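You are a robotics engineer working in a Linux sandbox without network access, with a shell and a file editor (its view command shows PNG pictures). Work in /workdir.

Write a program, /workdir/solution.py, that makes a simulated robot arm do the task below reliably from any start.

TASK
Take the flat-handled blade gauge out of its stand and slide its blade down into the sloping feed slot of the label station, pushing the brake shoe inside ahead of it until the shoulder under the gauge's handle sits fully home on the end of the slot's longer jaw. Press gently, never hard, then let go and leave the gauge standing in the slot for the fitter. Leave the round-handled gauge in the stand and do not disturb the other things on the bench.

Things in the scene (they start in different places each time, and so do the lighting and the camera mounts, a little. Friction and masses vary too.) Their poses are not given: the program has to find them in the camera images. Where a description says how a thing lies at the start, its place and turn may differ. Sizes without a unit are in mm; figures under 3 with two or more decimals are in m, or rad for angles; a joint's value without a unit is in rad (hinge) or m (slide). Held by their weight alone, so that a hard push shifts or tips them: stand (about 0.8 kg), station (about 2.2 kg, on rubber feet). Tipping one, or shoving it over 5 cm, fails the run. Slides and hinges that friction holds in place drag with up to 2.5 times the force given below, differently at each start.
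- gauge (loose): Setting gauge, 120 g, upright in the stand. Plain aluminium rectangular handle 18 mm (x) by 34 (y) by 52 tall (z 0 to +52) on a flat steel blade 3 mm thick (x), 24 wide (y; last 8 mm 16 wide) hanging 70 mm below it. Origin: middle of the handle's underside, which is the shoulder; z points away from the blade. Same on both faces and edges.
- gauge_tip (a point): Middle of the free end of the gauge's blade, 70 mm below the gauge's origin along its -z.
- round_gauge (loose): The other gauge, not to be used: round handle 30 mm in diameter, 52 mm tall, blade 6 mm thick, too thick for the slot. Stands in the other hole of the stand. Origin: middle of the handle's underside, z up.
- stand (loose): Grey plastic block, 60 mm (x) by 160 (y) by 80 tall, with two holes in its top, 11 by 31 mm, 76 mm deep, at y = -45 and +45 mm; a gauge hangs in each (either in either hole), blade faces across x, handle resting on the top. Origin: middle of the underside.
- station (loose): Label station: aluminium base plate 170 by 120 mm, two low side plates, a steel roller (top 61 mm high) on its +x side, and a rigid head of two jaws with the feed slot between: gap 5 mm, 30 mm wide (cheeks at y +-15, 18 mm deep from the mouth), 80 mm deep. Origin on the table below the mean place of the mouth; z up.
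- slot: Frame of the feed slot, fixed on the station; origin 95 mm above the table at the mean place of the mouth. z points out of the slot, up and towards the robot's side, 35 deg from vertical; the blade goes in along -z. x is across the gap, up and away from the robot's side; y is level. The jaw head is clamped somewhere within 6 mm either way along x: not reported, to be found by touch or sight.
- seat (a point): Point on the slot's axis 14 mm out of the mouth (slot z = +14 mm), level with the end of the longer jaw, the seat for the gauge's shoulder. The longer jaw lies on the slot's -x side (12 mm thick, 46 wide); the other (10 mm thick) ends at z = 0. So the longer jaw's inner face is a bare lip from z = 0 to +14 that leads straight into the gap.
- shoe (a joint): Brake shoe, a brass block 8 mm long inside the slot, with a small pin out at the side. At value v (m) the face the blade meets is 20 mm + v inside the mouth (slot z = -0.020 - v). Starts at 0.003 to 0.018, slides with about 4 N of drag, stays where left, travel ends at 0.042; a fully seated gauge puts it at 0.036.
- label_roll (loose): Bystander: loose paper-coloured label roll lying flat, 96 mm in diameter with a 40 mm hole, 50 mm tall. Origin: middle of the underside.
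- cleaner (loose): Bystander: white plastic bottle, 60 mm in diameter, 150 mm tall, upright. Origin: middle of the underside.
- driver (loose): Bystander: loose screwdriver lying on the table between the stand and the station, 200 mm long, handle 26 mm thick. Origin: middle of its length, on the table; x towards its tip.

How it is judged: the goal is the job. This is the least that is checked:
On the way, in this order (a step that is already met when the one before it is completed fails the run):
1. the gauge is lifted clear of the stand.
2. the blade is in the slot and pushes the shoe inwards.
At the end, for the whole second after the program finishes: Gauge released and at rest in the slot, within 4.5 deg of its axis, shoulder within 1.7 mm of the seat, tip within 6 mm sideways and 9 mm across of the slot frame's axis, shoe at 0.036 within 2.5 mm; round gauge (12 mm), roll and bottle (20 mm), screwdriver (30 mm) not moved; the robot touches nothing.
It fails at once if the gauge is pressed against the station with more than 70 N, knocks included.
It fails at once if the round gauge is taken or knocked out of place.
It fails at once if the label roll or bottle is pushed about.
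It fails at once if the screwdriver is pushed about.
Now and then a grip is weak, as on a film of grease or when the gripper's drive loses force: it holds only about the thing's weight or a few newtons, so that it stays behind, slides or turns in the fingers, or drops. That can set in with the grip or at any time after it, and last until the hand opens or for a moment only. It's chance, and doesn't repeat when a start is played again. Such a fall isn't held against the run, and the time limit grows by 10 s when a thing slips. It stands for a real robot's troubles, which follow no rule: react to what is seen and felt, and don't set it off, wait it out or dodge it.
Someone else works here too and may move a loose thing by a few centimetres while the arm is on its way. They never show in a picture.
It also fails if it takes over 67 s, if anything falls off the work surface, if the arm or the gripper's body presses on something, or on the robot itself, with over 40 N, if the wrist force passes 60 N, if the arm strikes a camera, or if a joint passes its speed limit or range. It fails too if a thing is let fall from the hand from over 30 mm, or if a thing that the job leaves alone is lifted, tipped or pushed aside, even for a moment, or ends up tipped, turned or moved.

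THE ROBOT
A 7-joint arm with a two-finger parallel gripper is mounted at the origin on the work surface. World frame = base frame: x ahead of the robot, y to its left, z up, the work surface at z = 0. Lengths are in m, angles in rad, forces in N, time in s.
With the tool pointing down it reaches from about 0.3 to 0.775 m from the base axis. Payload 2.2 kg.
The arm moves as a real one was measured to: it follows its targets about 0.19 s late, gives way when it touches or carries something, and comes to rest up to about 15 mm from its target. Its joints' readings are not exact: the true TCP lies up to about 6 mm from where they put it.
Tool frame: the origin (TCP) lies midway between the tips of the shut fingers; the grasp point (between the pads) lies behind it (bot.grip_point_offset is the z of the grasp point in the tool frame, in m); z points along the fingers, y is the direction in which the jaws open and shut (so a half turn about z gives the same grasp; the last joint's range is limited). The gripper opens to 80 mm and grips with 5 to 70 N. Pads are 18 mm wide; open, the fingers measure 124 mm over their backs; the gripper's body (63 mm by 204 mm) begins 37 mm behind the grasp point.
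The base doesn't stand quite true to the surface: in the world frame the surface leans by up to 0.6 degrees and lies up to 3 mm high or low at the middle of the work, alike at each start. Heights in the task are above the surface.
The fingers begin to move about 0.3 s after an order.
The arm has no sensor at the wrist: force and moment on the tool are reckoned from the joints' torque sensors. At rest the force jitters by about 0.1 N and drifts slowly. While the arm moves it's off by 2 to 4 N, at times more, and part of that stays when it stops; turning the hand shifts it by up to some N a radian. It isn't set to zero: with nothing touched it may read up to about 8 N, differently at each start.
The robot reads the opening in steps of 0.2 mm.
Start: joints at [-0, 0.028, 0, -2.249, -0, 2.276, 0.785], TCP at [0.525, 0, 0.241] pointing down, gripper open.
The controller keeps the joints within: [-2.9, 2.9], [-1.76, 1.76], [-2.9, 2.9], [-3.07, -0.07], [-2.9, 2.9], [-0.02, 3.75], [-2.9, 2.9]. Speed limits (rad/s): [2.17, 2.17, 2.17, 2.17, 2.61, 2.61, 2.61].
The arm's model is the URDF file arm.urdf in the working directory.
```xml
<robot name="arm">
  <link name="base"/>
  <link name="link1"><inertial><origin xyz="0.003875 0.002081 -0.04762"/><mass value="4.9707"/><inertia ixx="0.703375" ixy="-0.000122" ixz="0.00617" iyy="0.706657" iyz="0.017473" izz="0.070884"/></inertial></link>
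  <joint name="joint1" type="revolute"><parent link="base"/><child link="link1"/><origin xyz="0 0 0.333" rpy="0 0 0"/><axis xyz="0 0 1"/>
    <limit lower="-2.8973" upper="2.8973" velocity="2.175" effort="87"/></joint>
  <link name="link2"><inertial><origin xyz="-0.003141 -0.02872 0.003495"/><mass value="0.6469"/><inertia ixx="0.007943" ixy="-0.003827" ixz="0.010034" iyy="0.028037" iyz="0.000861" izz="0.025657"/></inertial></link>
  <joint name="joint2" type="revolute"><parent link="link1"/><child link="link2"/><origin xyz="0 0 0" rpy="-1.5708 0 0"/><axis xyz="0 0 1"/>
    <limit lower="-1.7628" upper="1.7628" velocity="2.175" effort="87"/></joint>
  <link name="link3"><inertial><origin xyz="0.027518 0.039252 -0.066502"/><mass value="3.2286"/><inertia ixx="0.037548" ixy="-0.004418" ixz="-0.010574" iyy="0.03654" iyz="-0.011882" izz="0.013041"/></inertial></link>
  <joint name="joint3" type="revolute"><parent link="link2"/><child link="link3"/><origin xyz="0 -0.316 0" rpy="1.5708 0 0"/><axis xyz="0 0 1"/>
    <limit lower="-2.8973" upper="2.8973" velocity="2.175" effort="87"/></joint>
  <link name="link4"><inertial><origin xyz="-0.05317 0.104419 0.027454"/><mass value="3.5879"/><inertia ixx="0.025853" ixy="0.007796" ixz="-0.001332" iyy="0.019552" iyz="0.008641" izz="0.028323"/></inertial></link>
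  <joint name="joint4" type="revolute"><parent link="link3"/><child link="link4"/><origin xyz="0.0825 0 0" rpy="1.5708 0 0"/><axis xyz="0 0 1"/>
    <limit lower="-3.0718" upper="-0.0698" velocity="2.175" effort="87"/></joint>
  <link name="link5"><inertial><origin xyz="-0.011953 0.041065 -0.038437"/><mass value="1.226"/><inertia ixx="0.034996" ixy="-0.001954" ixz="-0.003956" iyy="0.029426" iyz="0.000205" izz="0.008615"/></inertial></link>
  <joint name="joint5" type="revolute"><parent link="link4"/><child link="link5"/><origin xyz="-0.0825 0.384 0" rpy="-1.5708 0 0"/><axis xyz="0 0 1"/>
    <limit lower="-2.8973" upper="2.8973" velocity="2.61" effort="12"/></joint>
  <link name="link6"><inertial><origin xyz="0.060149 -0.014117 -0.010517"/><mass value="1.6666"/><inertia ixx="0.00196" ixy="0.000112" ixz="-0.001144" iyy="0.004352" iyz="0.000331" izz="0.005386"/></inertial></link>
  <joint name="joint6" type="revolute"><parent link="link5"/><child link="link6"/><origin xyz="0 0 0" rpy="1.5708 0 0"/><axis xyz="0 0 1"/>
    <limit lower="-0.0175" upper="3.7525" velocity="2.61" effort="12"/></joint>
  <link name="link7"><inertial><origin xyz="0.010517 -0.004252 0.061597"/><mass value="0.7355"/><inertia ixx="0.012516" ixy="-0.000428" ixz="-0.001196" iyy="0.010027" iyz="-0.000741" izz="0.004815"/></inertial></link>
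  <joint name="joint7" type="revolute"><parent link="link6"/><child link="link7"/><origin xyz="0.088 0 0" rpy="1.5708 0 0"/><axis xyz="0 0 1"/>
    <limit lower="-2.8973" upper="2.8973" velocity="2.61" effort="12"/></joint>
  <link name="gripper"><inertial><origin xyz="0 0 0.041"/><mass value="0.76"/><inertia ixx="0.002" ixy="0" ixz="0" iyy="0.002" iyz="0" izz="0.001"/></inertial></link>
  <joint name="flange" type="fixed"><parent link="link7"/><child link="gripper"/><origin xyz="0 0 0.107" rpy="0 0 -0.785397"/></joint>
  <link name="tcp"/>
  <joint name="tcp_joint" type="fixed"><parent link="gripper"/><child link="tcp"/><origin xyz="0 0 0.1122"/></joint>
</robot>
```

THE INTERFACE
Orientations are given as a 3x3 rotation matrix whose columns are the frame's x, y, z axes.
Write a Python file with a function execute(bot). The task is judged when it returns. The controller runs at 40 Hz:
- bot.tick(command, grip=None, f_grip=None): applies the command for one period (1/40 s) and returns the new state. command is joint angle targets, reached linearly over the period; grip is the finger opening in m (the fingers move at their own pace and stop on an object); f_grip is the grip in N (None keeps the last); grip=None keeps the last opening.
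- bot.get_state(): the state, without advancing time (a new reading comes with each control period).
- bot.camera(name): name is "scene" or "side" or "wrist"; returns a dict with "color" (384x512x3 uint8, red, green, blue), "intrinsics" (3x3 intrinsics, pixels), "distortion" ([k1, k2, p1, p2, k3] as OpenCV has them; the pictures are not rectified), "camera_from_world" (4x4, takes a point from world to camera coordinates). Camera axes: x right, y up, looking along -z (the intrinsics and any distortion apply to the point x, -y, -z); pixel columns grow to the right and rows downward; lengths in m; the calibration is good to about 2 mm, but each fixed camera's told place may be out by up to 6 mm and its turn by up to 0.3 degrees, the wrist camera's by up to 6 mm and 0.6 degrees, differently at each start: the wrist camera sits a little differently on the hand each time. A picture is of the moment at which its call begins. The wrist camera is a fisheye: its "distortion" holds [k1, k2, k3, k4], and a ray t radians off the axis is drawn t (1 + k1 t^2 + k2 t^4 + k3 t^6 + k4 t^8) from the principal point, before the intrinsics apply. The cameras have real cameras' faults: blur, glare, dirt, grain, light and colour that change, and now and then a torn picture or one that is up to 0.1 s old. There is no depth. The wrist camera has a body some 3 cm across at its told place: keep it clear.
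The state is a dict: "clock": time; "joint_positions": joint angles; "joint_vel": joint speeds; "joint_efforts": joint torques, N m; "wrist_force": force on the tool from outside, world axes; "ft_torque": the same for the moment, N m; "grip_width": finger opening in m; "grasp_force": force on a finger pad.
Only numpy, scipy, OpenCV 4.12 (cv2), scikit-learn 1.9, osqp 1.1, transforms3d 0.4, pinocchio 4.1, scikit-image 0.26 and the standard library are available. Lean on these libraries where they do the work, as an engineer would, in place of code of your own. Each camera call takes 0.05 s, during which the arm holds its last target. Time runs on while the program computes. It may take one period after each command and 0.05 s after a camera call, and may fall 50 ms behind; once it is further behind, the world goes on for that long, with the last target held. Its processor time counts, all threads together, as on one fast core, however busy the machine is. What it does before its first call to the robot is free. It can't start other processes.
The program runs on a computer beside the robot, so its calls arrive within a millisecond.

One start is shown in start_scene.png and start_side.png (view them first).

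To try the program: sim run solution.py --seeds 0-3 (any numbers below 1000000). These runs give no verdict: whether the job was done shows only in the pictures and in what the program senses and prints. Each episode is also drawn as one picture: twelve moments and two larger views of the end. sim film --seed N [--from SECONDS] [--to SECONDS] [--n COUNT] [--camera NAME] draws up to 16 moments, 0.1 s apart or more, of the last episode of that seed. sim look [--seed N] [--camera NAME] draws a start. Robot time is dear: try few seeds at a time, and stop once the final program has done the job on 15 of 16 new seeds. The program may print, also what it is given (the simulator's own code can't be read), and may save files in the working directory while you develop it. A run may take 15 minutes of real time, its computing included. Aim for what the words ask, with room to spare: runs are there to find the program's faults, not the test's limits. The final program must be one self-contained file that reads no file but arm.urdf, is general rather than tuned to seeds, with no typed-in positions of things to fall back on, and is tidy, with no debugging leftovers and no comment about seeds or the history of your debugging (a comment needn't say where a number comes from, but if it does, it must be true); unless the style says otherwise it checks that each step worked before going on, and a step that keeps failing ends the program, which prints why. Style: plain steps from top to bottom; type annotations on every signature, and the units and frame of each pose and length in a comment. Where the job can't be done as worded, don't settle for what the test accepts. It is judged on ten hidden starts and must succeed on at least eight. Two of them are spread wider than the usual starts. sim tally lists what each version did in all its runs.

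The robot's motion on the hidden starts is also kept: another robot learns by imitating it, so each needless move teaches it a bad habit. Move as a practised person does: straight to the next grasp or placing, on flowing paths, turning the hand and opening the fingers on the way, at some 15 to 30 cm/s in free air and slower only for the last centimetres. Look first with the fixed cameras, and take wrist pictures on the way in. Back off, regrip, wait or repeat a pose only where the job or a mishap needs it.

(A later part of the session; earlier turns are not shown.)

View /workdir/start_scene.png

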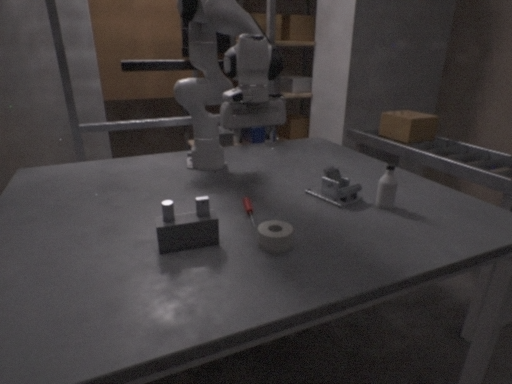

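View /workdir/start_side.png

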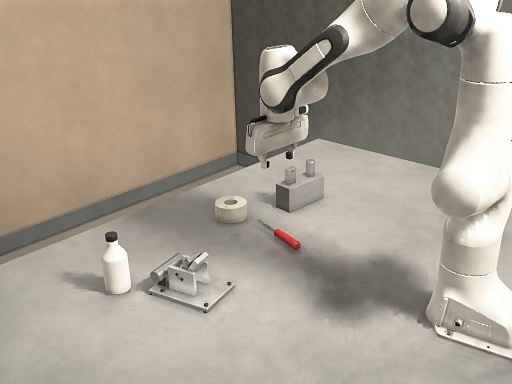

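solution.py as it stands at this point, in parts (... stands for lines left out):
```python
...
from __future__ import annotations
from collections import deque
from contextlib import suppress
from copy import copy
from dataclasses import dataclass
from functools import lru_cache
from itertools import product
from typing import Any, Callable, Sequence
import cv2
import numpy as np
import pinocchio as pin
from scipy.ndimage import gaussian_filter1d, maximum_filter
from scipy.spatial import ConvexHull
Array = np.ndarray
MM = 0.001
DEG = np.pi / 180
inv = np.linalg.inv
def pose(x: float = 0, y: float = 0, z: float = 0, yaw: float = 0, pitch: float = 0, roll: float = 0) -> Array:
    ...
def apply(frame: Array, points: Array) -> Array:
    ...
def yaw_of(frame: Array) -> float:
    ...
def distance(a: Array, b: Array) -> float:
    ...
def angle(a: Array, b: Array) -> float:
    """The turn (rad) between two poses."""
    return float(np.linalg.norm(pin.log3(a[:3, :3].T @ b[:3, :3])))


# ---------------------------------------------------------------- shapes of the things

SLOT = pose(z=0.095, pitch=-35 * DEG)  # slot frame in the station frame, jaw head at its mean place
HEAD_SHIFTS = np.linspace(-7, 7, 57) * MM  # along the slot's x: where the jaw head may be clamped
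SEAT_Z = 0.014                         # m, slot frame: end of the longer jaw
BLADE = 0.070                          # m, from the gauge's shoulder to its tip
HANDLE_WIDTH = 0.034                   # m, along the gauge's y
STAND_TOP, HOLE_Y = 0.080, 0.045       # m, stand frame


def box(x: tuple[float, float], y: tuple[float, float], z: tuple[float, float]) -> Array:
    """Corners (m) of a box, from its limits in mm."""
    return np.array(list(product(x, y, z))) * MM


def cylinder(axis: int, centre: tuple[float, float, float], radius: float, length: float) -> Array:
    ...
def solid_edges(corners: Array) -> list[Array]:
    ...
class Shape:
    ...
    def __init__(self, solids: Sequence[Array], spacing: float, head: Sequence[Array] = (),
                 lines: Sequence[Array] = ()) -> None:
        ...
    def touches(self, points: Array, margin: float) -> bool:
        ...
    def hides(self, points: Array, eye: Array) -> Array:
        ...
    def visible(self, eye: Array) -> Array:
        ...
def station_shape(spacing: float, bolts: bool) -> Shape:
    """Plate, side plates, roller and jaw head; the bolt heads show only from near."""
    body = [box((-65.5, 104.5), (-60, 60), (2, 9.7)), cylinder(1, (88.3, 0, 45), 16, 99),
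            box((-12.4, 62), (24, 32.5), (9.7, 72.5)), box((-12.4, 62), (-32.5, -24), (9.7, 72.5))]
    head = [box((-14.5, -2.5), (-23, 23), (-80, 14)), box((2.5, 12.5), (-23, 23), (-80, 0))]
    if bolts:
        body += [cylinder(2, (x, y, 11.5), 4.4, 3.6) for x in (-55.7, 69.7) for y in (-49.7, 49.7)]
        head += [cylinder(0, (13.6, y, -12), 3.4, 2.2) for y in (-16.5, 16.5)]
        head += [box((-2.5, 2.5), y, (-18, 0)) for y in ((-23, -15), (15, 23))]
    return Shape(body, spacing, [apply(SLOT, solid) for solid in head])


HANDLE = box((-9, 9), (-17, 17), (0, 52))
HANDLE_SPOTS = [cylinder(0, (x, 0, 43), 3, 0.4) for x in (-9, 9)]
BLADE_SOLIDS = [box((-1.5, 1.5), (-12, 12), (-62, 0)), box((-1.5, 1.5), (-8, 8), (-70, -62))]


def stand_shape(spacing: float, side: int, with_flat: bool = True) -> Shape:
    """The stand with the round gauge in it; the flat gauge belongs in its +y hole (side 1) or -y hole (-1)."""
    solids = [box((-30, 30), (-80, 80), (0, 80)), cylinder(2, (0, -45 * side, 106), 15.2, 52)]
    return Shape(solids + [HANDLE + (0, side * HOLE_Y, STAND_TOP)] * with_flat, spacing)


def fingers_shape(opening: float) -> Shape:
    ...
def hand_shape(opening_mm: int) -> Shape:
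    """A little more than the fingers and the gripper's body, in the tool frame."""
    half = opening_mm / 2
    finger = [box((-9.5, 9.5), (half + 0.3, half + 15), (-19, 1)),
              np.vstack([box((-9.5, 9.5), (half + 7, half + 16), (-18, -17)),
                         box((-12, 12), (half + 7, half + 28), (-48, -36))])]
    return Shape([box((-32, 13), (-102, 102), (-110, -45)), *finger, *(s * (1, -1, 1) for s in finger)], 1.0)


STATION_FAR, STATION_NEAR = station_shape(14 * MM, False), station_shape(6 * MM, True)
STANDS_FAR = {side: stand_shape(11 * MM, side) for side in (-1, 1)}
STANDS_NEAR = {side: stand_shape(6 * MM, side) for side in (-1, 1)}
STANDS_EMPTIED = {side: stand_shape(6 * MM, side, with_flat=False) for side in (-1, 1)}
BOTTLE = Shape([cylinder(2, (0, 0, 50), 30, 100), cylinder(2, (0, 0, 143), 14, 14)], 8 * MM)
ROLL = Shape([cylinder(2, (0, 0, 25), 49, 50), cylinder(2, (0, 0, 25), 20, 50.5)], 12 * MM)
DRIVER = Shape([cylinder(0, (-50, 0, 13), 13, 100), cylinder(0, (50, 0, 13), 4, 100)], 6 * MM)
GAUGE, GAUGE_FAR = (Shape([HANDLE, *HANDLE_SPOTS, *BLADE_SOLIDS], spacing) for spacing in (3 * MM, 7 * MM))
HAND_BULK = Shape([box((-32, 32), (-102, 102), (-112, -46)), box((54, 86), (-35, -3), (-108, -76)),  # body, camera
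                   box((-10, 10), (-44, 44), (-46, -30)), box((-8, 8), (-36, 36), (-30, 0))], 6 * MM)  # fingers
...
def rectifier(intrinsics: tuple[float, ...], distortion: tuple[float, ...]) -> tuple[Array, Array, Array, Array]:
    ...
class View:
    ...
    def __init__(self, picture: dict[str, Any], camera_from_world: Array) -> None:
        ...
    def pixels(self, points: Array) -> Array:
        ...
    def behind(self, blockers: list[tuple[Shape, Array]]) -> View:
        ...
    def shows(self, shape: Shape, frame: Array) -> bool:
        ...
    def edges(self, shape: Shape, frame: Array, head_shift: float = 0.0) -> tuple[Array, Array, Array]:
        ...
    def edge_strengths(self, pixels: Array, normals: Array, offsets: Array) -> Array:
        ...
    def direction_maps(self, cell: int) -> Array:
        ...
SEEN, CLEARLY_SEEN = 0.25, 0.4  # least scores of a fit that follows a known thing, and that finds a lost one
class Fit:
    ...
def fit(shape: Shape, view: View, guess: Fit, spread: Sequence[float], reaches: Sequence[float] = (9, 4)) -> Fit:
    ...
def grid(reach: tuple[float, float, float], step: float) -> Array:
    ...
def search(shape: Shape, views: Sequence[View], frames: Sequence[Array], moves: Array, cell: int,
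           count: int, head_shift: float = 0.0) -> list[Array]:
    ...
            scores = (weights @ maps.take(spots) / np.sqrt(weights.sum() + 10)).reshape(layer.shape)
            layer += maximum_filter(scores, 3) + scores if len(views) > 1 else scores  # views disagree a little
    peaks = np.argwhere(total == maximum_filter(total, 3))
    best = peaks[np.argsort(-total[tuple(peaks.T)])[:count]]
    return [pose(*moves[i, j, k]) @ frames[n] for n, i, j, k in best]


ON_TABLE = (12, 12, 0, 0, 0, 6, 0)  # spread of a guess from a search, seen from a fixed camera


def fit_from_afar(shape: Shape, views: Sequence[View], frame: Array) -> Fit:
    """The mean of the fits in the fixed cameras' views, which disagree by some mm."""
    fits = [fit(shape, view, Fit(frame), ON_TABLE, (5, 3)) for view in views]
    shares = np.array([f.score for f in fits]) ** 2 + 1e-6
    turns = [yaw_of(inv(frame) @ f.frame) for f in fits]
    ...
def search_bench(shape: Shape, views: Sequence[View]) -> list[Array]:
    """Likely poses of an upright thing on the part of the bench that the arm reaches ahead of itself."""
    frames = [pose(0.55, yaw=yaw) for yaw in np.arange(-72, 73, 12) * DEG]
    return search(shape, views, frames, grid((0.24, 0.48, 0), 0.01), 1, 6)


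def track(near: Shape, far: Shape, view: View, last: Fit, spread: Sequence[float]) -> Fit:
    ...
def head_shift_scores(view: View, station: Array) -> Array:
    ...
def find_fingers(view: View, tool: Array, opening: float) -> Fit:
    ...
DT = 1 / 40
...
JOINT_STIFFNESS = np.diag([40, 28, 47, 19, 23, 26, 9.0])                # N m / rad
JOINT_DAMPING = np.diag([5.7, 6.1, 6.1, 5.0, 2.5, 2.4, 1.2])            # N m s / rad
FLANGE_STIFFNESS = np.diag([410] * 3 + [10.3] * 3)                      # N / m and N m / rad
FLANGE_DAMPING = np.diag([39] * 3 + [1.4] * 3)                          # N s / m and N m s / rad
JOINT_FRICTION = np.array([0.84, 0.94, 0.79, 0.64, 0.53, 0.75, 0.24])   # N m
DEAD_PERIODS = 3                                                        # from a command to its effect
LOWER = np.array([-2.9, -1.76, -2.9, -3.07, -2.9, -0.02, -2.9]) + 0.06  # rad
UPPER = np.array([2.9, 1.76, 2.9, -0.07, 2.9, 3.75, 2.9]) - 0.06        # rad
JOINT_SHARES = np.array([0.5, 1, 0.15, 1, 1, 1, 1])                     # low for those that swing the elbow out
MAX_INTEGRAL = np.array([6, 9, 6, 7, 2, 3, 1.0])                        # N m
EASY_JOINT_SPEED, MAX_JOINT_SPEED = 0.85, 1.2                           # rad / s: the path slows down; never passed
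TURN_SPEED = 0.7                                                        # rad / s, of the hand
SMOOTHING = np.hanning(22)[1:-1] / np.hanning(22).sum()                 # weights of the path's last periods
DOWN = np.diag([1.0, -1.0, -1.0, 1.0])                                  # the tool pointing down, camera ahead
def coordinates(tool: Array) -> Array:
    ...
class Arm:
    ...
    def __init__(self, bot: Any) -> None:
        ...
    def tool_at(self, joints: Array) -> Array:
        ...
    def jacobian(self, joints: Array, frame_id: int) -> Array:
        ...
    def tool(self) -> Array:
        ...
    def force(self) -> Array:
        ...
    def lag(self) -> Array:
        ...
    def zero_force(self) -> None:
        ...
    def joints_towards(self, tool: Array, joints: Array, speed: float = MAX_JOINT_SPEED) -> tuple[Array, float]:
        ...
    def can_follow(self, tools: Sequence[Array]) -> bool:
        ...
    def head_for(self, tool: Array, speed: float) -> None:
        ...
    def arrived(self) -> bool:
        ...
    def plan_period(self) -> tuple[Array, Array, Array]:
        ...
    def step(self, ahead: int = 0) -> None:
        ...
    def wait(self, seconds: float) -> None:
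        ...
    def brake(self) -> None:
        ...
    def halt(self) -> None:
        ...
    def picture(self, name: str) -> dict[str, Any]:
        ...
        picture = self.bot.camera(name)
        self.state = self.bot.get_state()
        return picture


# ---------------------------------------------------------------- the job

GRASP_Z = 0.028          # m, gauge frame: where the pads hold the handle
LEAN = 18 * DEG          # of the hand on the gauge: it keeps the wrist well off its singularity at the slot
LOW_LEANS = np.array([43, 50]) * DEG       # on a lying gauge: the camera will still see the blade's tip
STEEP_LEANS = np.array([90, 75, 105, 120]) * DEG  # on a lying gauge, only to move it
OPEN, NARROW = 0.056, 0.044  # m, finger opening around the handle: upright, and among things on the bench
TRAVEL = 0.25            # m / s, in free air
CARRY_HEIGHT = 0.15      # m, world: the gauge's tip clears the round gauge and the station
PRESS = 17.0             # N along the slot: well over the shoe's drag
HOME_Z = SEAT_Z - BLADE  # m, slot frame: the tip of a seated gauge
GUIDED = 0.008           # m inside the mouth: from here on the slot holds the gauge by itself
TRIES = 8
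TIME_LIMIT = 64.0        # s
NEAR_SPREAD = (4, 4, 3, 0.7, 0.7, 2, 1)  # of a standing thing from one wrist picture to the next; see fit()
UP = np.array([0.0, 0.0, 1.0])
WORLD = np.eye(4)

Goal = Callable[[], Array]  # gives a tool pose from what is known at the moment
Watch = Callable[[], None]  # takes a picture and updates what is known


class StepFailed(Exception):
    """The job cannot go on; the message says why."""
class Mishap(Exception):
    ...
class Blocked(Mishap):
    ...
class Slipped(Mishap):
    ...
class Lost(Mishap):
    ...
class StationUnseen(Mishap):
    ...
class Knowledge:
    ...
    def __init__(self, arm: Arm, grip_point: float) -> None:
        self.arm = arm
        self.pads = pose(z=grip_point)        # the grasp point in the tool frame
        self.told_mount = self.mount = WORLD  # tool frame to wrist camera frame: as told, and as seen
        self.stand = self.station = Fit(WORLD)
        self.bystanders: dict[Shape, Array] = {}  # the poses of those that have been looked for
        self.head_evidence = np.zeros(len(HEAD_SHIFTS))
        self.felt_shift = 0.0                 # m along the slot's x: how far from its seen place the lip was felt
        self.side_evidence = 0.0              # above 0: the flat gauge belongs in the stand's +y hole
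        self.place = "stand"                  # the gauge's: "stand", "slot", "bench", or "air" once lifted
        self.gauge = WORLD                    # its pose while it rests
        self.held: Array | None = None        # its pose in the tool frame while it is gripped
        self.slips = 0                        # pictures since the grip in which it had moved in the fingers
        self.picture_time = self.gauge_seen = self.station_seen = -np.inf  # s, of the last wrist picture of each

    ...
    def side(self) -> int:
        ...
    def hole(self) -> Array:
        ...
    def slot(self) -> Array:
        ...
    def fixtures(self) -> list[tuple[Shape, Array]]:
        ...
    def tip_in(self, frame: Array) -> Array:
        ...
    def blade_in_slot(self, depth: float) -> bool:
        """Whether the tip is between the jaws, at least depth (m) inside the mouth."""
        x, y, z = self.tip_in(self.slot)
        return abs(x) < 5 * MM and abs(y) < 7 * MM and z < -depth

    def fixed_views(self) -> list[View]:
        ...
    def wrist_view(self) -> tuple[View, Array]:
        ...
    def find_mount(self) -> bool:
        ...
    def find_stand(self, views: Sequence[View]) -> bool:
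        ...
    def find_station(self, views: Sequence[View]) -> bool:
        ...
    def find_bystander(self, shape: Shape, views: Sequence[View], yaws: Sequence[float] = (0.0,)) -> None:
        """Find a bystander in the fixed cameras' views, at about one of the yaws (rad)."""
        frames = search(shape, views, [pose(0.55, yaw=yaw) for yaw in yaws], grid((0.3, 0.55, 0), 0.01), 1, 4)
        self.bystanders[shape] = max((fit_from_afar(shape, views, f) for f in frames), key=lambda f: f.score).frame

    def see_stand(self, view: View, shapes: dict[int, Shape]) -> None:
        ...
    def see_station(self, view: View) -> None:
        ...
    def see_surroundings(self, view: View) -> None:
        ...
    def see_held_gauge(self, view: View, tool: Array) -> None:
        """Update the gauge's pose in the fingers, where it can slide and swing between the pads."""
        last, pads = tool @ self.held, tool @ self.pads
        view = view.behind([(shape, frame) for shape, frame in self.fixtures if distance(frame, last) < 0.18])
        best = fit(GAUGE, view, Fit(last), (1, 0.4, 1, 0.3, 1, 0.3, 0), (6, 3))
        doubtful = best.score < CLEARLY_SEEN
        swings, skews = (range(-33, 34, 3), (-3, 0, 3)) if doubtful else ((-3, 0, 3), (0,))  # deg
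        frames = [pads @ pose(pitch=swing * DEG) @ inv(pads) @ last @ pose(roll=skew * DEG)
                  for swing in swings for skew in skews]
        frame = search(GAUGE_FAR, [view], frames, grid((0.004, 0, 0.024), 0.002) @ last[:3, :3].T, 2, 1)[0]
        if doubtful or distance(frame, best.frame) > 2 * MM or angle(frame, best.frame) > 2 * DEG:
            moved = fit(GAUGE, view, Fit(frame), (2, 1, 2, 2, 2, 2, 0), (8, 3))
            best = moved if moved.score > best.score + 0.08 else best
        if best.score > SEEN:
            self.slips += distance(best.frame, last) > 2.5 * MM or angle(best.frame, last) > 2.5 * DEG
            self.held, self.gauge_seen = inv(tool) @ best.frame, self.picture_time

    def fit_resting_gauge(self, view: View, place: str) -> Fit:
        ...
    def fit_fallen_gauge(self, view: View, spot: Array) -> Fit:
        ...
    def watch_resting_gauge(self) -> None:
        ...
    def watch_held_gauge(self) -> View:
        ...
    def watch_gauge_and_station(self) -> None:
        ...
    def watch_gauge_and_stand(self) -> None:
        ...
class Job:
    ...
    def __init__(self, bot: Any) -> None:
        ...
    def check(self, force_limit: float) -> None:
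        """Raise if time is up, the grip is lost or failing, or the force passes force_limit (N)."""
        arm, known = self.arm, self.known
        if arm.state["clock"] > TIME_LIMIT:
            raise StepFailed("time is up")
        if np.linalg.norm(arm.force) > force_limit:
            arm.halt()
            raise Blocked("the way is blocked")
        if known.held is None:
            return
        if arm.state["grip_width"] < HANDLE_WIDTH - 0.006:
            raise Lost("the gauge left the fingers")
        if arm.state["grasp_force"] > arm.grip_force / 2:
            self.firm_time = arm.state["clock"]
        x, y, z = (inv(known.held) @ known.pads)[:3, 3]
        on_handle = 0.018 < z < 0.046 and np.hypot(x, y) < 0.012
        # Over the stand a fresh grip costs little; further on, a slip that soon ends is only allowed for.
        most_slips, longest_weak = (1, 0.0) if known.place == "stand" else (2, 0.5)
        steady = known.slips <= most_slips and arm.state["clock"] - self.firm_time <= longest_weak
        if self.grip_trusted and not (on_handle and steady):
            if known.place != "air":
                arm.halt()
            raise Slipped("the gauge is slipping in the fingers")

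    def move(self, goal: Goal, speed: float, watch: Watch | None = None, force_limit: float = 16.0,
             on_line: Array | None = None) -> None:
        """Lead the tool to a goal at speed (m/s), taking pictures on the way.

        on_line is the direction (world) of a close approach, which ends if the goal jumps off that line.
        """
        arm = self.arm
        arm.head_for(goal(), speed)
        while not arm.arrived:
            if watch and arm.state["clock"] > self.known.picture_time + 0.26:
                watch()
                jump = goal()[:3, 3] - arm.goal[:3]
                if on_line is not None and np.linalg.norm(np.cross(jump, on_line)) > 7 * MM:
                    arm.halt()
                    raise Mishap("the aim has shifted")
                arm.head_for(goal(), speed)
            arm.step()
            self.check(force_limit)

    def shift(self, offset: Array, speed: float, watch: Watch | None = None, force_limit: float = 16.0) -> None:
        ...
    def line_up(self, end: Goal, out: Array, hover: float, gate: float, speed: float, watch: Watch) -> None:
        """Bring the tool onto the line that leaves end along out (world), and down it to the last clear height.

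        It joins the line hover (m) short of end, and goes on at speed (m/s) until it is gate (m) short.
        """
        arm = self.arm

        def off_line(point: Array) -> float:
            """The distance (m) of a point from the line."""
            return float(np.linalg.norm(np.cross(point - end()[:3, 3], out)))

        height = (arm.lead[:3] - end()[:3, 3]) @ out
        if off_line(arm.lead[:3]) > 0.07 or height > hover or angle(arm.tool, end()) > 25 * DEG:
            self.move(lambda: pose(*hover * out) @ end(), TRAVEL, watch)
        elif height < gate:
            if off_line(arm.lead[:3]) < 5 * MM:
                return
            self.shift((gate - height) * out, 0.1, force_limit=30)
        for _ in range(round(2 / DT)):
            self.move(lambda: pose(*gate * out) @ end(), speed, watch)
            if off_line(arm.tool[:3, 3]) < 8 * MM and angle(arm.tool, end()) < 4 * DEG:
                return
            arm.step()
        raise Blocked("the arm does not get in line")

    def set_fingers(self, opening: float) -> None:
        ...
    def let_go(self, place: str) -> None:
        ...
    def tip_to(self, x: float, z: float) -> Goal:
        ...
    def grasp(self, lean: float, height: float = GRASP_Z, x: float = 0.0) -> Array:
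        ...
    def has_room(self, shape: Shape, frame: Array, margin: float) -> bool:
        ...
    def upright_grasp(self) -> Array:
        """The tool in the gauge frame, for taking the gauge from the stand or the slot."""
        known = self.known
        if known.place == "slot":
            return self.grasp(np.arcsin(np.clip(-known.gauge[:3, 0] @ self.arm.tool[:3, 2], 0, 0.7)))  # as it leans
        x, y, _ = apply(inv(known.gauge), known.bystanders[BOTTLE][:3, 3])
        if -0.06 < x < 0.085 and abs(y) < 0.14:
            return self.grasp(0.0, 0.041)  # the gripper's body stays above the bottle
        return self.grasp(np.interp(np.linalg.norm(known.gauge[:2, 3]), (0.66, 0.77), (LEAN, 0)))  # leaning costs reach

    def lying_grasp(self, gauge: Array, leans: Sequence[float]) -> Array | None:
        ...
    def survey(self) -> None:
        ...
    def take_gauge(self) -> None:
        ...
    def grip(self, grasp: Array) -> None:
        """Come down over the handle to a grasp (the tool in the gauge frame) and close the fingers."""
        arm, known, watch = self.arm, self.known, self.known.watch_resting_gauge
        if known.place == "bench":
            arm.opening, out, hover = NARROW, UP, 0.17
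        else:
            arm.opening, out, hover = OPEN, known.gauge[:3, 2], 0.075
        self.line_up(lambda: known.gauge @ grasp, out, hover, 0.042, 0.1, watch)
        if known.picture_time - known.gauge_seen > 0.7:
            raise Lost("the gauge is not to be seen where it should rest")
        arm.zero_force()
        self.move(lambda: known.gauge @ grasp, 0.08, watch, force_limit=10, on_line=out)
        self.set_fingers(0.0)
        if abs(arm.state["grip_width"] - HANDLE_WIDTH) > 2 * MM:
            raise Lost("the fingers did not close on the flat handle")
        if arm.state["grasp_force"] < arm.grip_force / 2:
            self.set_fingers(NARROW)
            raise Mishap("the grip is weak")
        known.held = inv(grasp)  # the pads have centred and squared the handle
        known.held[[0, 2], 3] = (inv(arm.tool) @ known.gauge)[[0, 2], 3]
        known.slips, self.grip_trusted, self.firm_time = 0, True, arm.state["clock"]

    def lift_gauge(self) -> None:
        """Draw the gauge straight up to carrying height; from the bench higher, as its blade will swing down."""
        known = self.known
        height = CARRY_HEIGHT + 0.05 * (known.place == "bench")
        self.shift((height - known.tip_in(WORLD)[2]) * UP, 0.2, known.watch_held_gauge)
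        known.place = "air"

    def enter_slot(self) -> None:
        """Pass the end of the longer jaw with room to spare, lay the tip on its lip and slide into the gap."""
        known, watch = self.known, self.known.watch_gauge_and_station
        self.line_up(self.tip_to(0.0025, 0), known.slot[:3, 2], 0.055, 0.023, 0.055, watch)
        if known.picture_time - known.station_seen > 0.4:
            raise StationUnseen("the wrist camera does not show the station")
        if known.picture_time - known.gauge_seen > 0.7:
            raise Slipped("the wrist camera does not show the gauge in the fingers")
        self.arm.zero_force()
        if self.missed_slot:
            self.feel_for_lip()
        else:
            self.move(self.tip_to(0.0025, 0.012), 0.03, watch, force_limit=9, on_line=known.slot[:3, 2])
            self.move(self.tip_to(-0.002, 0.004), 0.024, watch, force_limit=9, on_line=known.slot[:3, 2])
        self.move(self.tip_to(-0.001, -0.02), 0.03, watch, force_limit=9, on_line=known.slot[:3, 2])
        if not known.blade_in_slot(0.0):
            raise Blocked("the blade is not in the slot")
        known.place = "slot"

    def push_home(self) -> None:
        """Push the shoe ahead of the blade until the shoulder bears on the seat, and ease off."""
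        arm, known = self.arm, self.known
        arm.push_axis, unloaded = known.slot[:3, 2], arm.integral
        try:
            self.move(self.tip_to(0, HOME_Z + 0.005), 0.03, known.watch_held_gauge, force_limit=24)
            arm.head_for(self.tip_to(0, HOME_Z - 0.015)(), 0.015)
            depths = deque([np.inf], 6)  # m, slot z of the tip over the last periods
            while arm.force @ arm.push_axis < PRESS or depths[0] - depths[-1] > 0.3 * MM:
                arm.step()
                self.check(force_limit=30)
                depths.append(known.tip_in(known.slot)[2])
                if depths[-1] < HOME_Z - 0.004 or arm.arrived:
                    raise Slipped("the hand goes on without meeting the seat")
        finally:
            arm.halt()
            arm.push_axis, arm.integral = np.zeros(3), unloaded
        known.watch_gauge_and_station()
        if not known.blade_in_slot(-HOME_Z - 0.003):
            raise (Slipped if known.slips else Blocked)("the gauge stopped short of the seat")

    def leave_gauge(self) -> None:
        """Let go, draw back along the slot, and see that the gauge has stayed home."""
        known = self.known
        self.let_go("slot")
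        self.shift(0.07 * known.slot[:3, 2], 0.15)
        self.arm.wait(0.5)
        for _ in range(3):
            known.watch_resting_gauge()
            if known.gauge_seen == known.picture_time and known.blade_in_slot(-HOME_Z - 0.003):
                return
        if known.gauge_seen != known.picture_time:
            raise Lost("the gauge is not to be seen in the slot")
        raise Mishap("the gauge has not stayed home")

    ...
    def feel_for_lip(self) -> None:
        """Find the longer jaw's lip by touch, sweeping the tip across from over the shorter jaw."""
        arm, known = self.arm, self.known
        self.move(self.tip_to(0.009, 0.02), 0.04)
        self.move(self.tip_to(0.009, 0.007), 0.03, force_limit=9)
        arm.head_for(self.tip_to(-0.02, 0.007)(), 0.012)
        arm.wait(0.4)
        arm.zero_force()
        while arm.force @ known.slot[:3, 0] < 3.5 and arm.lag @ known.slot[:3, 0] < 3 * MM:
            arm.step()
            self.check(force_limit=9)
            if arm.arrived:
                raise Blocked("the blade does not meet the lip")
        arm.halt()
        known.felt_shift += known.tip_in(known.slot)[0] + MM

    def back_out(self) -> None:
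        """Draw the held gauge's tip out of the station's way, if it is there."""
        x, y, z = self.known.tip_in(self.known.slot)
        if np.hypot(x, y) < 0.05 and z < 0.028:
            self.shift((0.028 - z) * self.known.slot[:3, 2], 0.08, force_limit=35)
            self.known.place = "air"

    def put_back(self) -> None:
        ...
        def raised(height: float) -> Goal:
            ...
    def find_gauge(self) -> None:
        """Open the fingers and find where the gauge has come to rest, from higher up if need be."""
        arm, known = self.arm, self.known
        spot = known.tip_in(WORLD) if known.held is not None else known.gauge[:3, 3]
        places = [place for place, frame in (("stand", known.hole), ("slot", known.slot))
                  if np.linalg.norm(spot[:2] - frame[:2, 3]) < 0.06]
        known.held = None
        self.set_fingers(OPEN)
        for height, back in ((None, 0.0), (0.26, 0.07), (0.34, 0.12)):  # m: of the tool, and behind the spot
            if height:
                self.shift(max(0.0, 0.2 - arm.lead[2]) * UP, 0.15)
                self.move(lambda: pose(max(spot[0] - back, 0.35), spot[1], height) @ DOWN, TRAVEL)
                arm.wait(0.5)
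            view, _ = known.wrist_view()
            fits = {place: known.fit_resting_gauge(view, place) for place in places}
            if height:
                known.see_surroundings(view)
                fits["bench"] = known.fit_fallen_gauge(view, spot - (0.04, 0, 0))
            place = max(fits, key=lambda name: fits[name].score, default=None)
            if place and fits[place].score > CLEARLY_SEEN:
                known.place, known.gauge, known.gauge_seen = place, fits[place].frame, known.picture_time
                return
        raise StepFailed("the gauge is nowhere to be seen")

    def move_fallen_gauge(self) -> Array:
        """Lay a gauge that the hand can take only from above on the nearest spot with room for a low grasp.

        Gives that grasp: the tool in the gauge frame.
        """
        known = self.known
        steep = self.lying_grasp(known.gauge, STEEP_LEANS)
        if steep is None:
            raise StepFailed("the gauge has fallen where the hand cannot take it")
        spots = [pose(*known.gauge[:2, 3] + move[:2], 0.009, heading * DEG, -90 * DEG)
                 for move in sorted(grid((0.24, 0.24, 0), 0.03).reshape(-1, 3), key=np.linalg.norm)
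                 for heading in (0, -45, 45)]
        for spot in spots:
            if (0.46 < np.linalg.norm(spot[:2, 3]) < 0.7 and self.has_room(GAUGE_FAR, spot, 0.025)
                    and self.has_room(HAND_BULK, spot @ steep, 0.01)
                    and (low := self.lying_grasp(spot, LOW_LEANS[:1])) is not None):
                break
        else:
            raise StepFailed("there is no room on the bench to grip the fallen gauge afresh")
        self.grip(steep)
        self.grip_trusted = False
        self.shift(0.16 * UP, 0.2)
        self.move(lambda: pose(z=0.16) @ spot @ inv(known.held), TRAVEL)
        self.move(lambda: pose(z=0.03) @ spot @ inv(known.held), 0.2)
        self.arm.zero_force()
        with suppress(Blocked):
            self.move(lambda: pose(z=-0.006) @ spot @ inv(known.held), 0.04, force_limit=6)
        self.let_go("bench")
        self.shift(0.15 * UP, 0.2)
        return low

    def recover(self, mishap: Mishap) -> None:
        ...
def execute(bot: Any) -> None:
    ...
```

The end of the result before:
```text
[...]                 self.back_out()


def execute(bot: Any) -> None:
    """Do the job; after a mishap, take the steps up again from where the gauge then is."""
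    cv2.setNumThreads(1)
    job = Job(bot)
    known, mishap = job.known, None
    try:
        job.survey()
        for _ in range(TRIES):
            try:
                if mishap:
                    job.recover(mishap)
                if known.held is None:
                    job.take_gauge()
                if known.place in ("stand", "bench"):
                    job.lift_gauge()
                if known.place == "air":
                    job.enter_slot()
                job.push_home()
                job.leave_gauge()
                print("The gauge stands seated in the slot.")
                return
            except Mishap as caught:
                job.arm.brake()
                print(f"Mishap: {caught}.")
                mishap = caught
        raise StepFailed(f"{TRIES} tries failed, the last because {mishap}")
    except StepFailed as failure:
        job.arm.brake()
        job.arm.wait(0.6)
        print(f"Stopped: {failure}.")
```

```bash
cd /workdir && cat dev/ed.py && cp solution.py dev/solution_before_tidy.py && cat > dev/tidy.py <<'EOF'
s=open('solution.py').read()
def sub(a,b):
    global s
    assert s.count(a)==1,(s.count(a),a)
    s=s.replace(a,b)
sub('''SLOT = pose(z=0.095, pitch=-35 * DEG)  # slot frame in the station frame, jaw head at its mean place
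HEAD_SHIFTS = np.linspace(-7, 7, 57) * MM  # along the slot's x: where the jaw head may be clamped
SEAT_Z = 0.014                         # m, slot frame: end of the longer jaw
BLADE = 0.070                          # m, from the gauge's shoulder to its tip
HANDLE_WIDTH = 0.034                   # m, along the gauge's y
STAND_TOP, HOLE_Y = 0.080, 0.045       # m, stand frame
''','''SLOT = pose(z=0.095, pitch=-35 * DEG)      # slot frame in the station frame, jaw head at its mean place
HEAD_SHIFTS = np.linspace(-7, 7, 57) * MM  # m along the slot's x: where the jaw head may be clamped
SEAT_Z = 0.014                             # m, slot frame: end of the longer jaw
BLADE = 0.070                              # m, from the gauge's shoulder to its tip
HANDLE_WIDTH = 0.034                       # m, along the gauge's y
STAND_TOP, HOLE_Y = 0.080, 0.045           # m, stand frame
''')
sub('''    """Plate, side plates, roller and jaw head; the bolt heads show only from near."""
''','''    """Plate, side plates and roller (mm, station frame) and jaw head (mm, slot frame), sampled every spacing (m).

    The bolt heads show only from near.
    """
''')
sub('''HANDLE = box((-9, 9), (-17, 17), (0, 52))
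''','''# The flat gauge; sizes in mm, gauge frame.
HANDLE = box((-9, 9), (-17, 17), (0, 52))
''')
sub('''    """The stand with the round gauge in it; the flat gauge belongs in its +y hole (side 1) or -y hole (-1)."""
''','''    """The stand with the round gauge in it (mm, stand frame), sampled every spacing (m).

    The flat gauge belongs in its +y hole (side 1) or its -y hole (side -1).
    """
''')
sub('''    """A little more than the fingers and the gripper's body, in the tool frame."""''',
    '''    """A little more than the fingers and the gripper's body (mm, tool frame)."""''')
sub('''STATION_FAR, STATION_NEAR = station''','''# Sizes in mm, each in the thing's own frame; the hand's in the tool frame. FAR shapes are sampled coarsely.
STATION_FAR, STATION_NEAR = station''')
sub('''ON_TABLE = (12, 12, 0, 0, 0, 6, 0)  # spread of a guess from a search, seen from a fixed camera
''','''ON_TABLE = (12, 12, 0, 0, 0, 6, 0)  # mm and deg, see fit(): spread of a guess from the fixed cameras
WORK_X = 0.55                       # m, world: the middle of the arm's reach, around which the bench is searched
''')
sub("frames = [pose(0.55, yaw=yaw) for yaw in np.arange(-72","frames = [pose(WORK_X, yaw=yaw) for yaw in np.arange(-72")
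sub("[pose(0.55, yaw=yaw) for yaw in yaws]","[pose(WORK_X, yaw=yaw) for yaw in yaws]")
sub('''GRASP_Z = 0.028          # m, gauge frame: where the pads hold the handle
LEAN = 18 * DEG          # of the hand on the gauge: it keeps the wrist well off its singularity at the slot
LOW_LEANS = np.array([43, 50]) * DEG       # on a lying gauge: the camera will still see the blade's tip
STEEP_LEANS = np.array([90, 75, 105, 120]) * DEG  # on a lying gauge, only to move it
OPEN, NARROW = 0.056, 0.044  # m, finger opening around the handle: upright, and among things on the bench
TRAVEL = 0.25            # m / s, in free air
CARRY_HEIGHT = 0.15      # m, world: the gauge's tip clears the round gauge and the station
PRESS = 17.0             # N along the slot: well over the shoe's drag
HOME_Z = SEAT_Z - BLADE  # m, slot frame: the tip of a seated gauge
GUIDED = 0.008           # m inside the mouth: from here on the slot holds the gauge by itself
TRIES = 8
TIME_LIMIT = 64.0        # s
NEAR_SPREAD = (4, 4, 3, 0.7, 0.7, 2, 1)  # of a standing thing from one wrist picture to the next; see fit()
UP = np.array([0.0, 0.0, 1.0])
WORLD = np.eye(4)
''','''# The hand's lean about the gauge's y axis, in rad.
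LEAN = 18 * DEG                                   # upright gauge: keeps the wrist off its singularity at the slot
LOW_LEANS = np.array([43, 50]) * DEG              # lying gauge: the camera will still see the blade's tip
STEEP_LEANS = np.array([90, 75, 105, 120]) * DEG  # lying gauge, only to move it

GRASP_Z = 0.028              # m, gauge frame: where the pads hold the handle
OPEN, NARROW = 0.056, 0.044  # m, finger opening around the handle: upright, and among things on the bench
TRAVEL = 0.25                # m / s, in free air
CARRY_HEIGHT = 0.15          # m, world: the gauge's tip clears the round gauge and the station
PRESS = 17.0                 # N along the slot: well over the shoe's drag
HOME_Z = SEAT_Z - BLADE      # m, slot frame: the tip of a seated gauge
GUIDED = 0.008               # m inside the mouth: from here on the slot holds the gauge by itself
TIME_LIMIT = 64.0            # s
TRIES = 8
NEAR_SPREAD = (4, 4, 3, 0.7, 0.7, 2, 1)  # mm and deg, see fit(): of a standing thing between two wrist pictures
UP = np.array([0.0, 0.0, 1.0])           # the z axis
WORLD = np.eye(4)                        # the world frame's own pose
''')
sub('''        x, y, z = (inv(known.held) @ known.pads)[:3, 3]
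''','''        x, y, z = (inv(known.held) @ known.pads)[:3, 3]  # m, gauge frame: the grasp point
''')
sub('''        x, y, _ = apply(inv(known.gauge), known.bystanders[BOTTLE][:3, 3])
''','''        x, y, _ = apply(inv(known.gauge), known.bystanders[BOTTLE][:3, 3])  # m, gauge frame
''')
sub('''        if known.place == "bench":
            arm.opening, out, hover = NARROW, UP, 0.17
''','''        if known.place == "bench":  # the hand comes in against out (world), from hover (m) away
            arm.opening, out, hover = NARROW, UP, 0.17
''')
sub('''        height = CARRY_HEIGHT + 0.05 * (known.place == "bench")
''','''        height = CARRY_HEIGHT + 0.05 * (known.place == "bench")  # m, world: of the tip
''')
sub('''        """Pass the end of the longer jaw with room to spare, lay the tip on its lip and slide into the gap."""
''','''        """Pass the end of the longer jaw with room to spare, lay the tip on its lip and slide into the gap.

        The tip's waypoints are x, z in m in the slot frame, where the lip is at x = -0.0025, z = 0 to 0.014.
        """
''')
sub('''        """Push the shoe ahead of the blade until the shoulder bears on the seat, and ease off."""
''','''        """Push the shoe ahead of the blade until the shoulder bears on the seat, and ease off.

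        Depths are the tip's z in m in the slot frame; the last leg aims past the seat and ends on the force.
        """
''')
sub('''        self.shift(0.07 * known.slot[:3, 2], 0.15)
''','''        self.shift(0.07 * known.slot[:3, 2], 0.15)  # m along the slot's z: the fingers clear the handle
''')
sub('''        """Find the longer jaw's lip by touch, sweeping the tip across from over the shorter jaw."""
''','''        """Find the longer jaw's lip by touch, sweeping the tip (m, slot frame) across from over the shorter jaw."""
''')
sub('''        x, y, z = self.known.tip_in(self.known.slot)
''','''        x, y, z = self.known.tip_in(self.known.slot)  # m, slot frame
''')
sub('''        x, y, z = self.tip_in(self.slot)
''','''        x, y, z = self.tip_in(self.slot)  # m, slot frame
''')
sub('''        spot = known.tip_in(WORLD) if known.held is not None else known.gauge[:3, 3]
''','''        spot = known.tip_in(WORLD) if known.held is not None else known.gauge[:3, 3]  # m, world
''')
sub('''        last, pads = tool @ self.held, tool @ self.pads
''','''        last, pads = tool @ self.held, tool @ self.pads  # poses, world
''')
sub('''        spots = [pose(*known.gauge[:2, 3] + move[:2], 0.009, heading * DEG, -90 * DEG)
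''','''        spots = [pose(*known.gauge[:2, 3] + move[:2], 0.009, heading * DEG, -90 * DEG)  # world; lying on its face
''')
sub('''        height = (arm.lead[:3] - end()[:3, 3]) @ out
''','''        height = (arm.lead[:3] - end()[:3, 3]) @ out  # m along the line
''')
sub('''                jump = goal()[:3, 3] - arm.goal[:3]
''','''                jump = goal()[:3, 3] - arm.goal[:3]  # m, world
''')
sub('''        self.stand = self.station = Fit(WORLD)
''','''        self.stand = self.station = Fit(WORLD)  # set by the survey
''')
open('solution.py','w').write(s)
EOF
python3 dev/tidy.py && awk 'length>120{print FILENAME": "FNR}' solution.py; python3 - <<'EOF'
import ast,re
src=open('/workdir/solution.py').read(); t=ast.parse(src)
for n in ast.walk(t):
    if isinstance(n,ast.FunctionDef):
        if n.returns is None: print('no ret',n.name)
        for a in n.args.args:
            if a.annotation is None and a.arg!='self': print('no ann',n.name,a.arg)
        if len(re.findall(r'\b'+n.name+r'\b',src))<2: print('unused fn',n.name)
for n in t.body:
    if isinstance(n,ast.Assign):
        for x in ast.walk(n.targets[0]):
            if isinstance(x,ast.Name) and len(re.findall(r'\b'+x.id+r'\b',src))<2: print('unused',x.id)
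    if isinstance(n,(ast.Import,ast.ImportFrom)):
        for a in n.names:
            nm=a.asname or a.name
            if len(re.findall(r'\b'+nm+r'\b',src))<2: print('unused import',nm)
EOF
cat dev/i_weak.py dev/i_stay.py; sim tally
```

```text
def sub(*pairs,f='solution.py'):
    s=open(f).read()
    for a,b in zip(pairs[::2],pairs[1::2]):
        assert s.count(a)==1,(s.count(a),a)
        s=s.replace(a,b)
    open(f,'w').write(s)
unused fn execute
unused import annotations
import sys;sys.path.insert(0,'dev')
from inject import *
def execute(bot):wrap.execute(bot,make(lambda j:frac(j)>.1,weak,99))
import sys;sys.path.insert(0,'dev')
from inject import *
def execute(bot):wrap.execute(bot,make(lambda j:True,drop,.5))
version 1, dev/snap.py: 16 runs, on seeds 0-15; peak wrist force 0 N, highest fall 0 mm, largest shift of a thing to be left alone 0 mm
version 2, dev/explore.py: 1 runs, on seeds 0; peak wrist force 1 N, highest fall 0 mm, largest shift of a thing to be left alone 0 mm
version 3, dev/steps.py: 1 runs, on seeds 0; peak wrist force 4 N, highest fall 0 mm, largest shift of a thing to be left alone 0 mm
version 4, dev/wrap.py: 5 runs, on seeds 0-3; peak wrist force 19 N, highest fall 25 mm, largest shift of a thing to be left alone 0 mm
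version 5, dev/wrap.py: 4 runs, on seeds 4-7; peak wrist force 19 N, highest fall 0 mm, largest shift of a thing to be left alone 0 mm
version 6, dev/i_drop.py: 8 runs, on seeds 4-7; peak wrist force 20 N, highest fall 123 mm, largest shift of a thing to be left alone 92 mm
version 7, dev/i_weak.py: 1 runs, on seeds 8; peak wrist force 17 N, highest fall 1 mm, largest shift of a thing to be left alone 0 mm
version 8, dev/i_stay.py: 1 runs, on seeds 9; peak wrist force 11 N, highest fall 1 mm, largest shift of a thing to be left alone 0 mm
version 9, dev/i_slot.py: 1 runs, on seeds 10; peak wrist force 18 N, highest fall 0 mm, largest shift of a thing to be left alone 0 mm
version 10, dev/i_bias.py: 3 runs, on seeds 8-9; peak wrist force 19 N, highest fall 0 mm, largest shift of a thing to be left alone 0 mm
version 11, dev/i_drop.py: 4 runs, on seeds 5,7,11-12; peak wrist force 22 N, highest fall 120 mm, largest shift of a thing to be left alone 4 mm
The program as it stands hasn't run.
```

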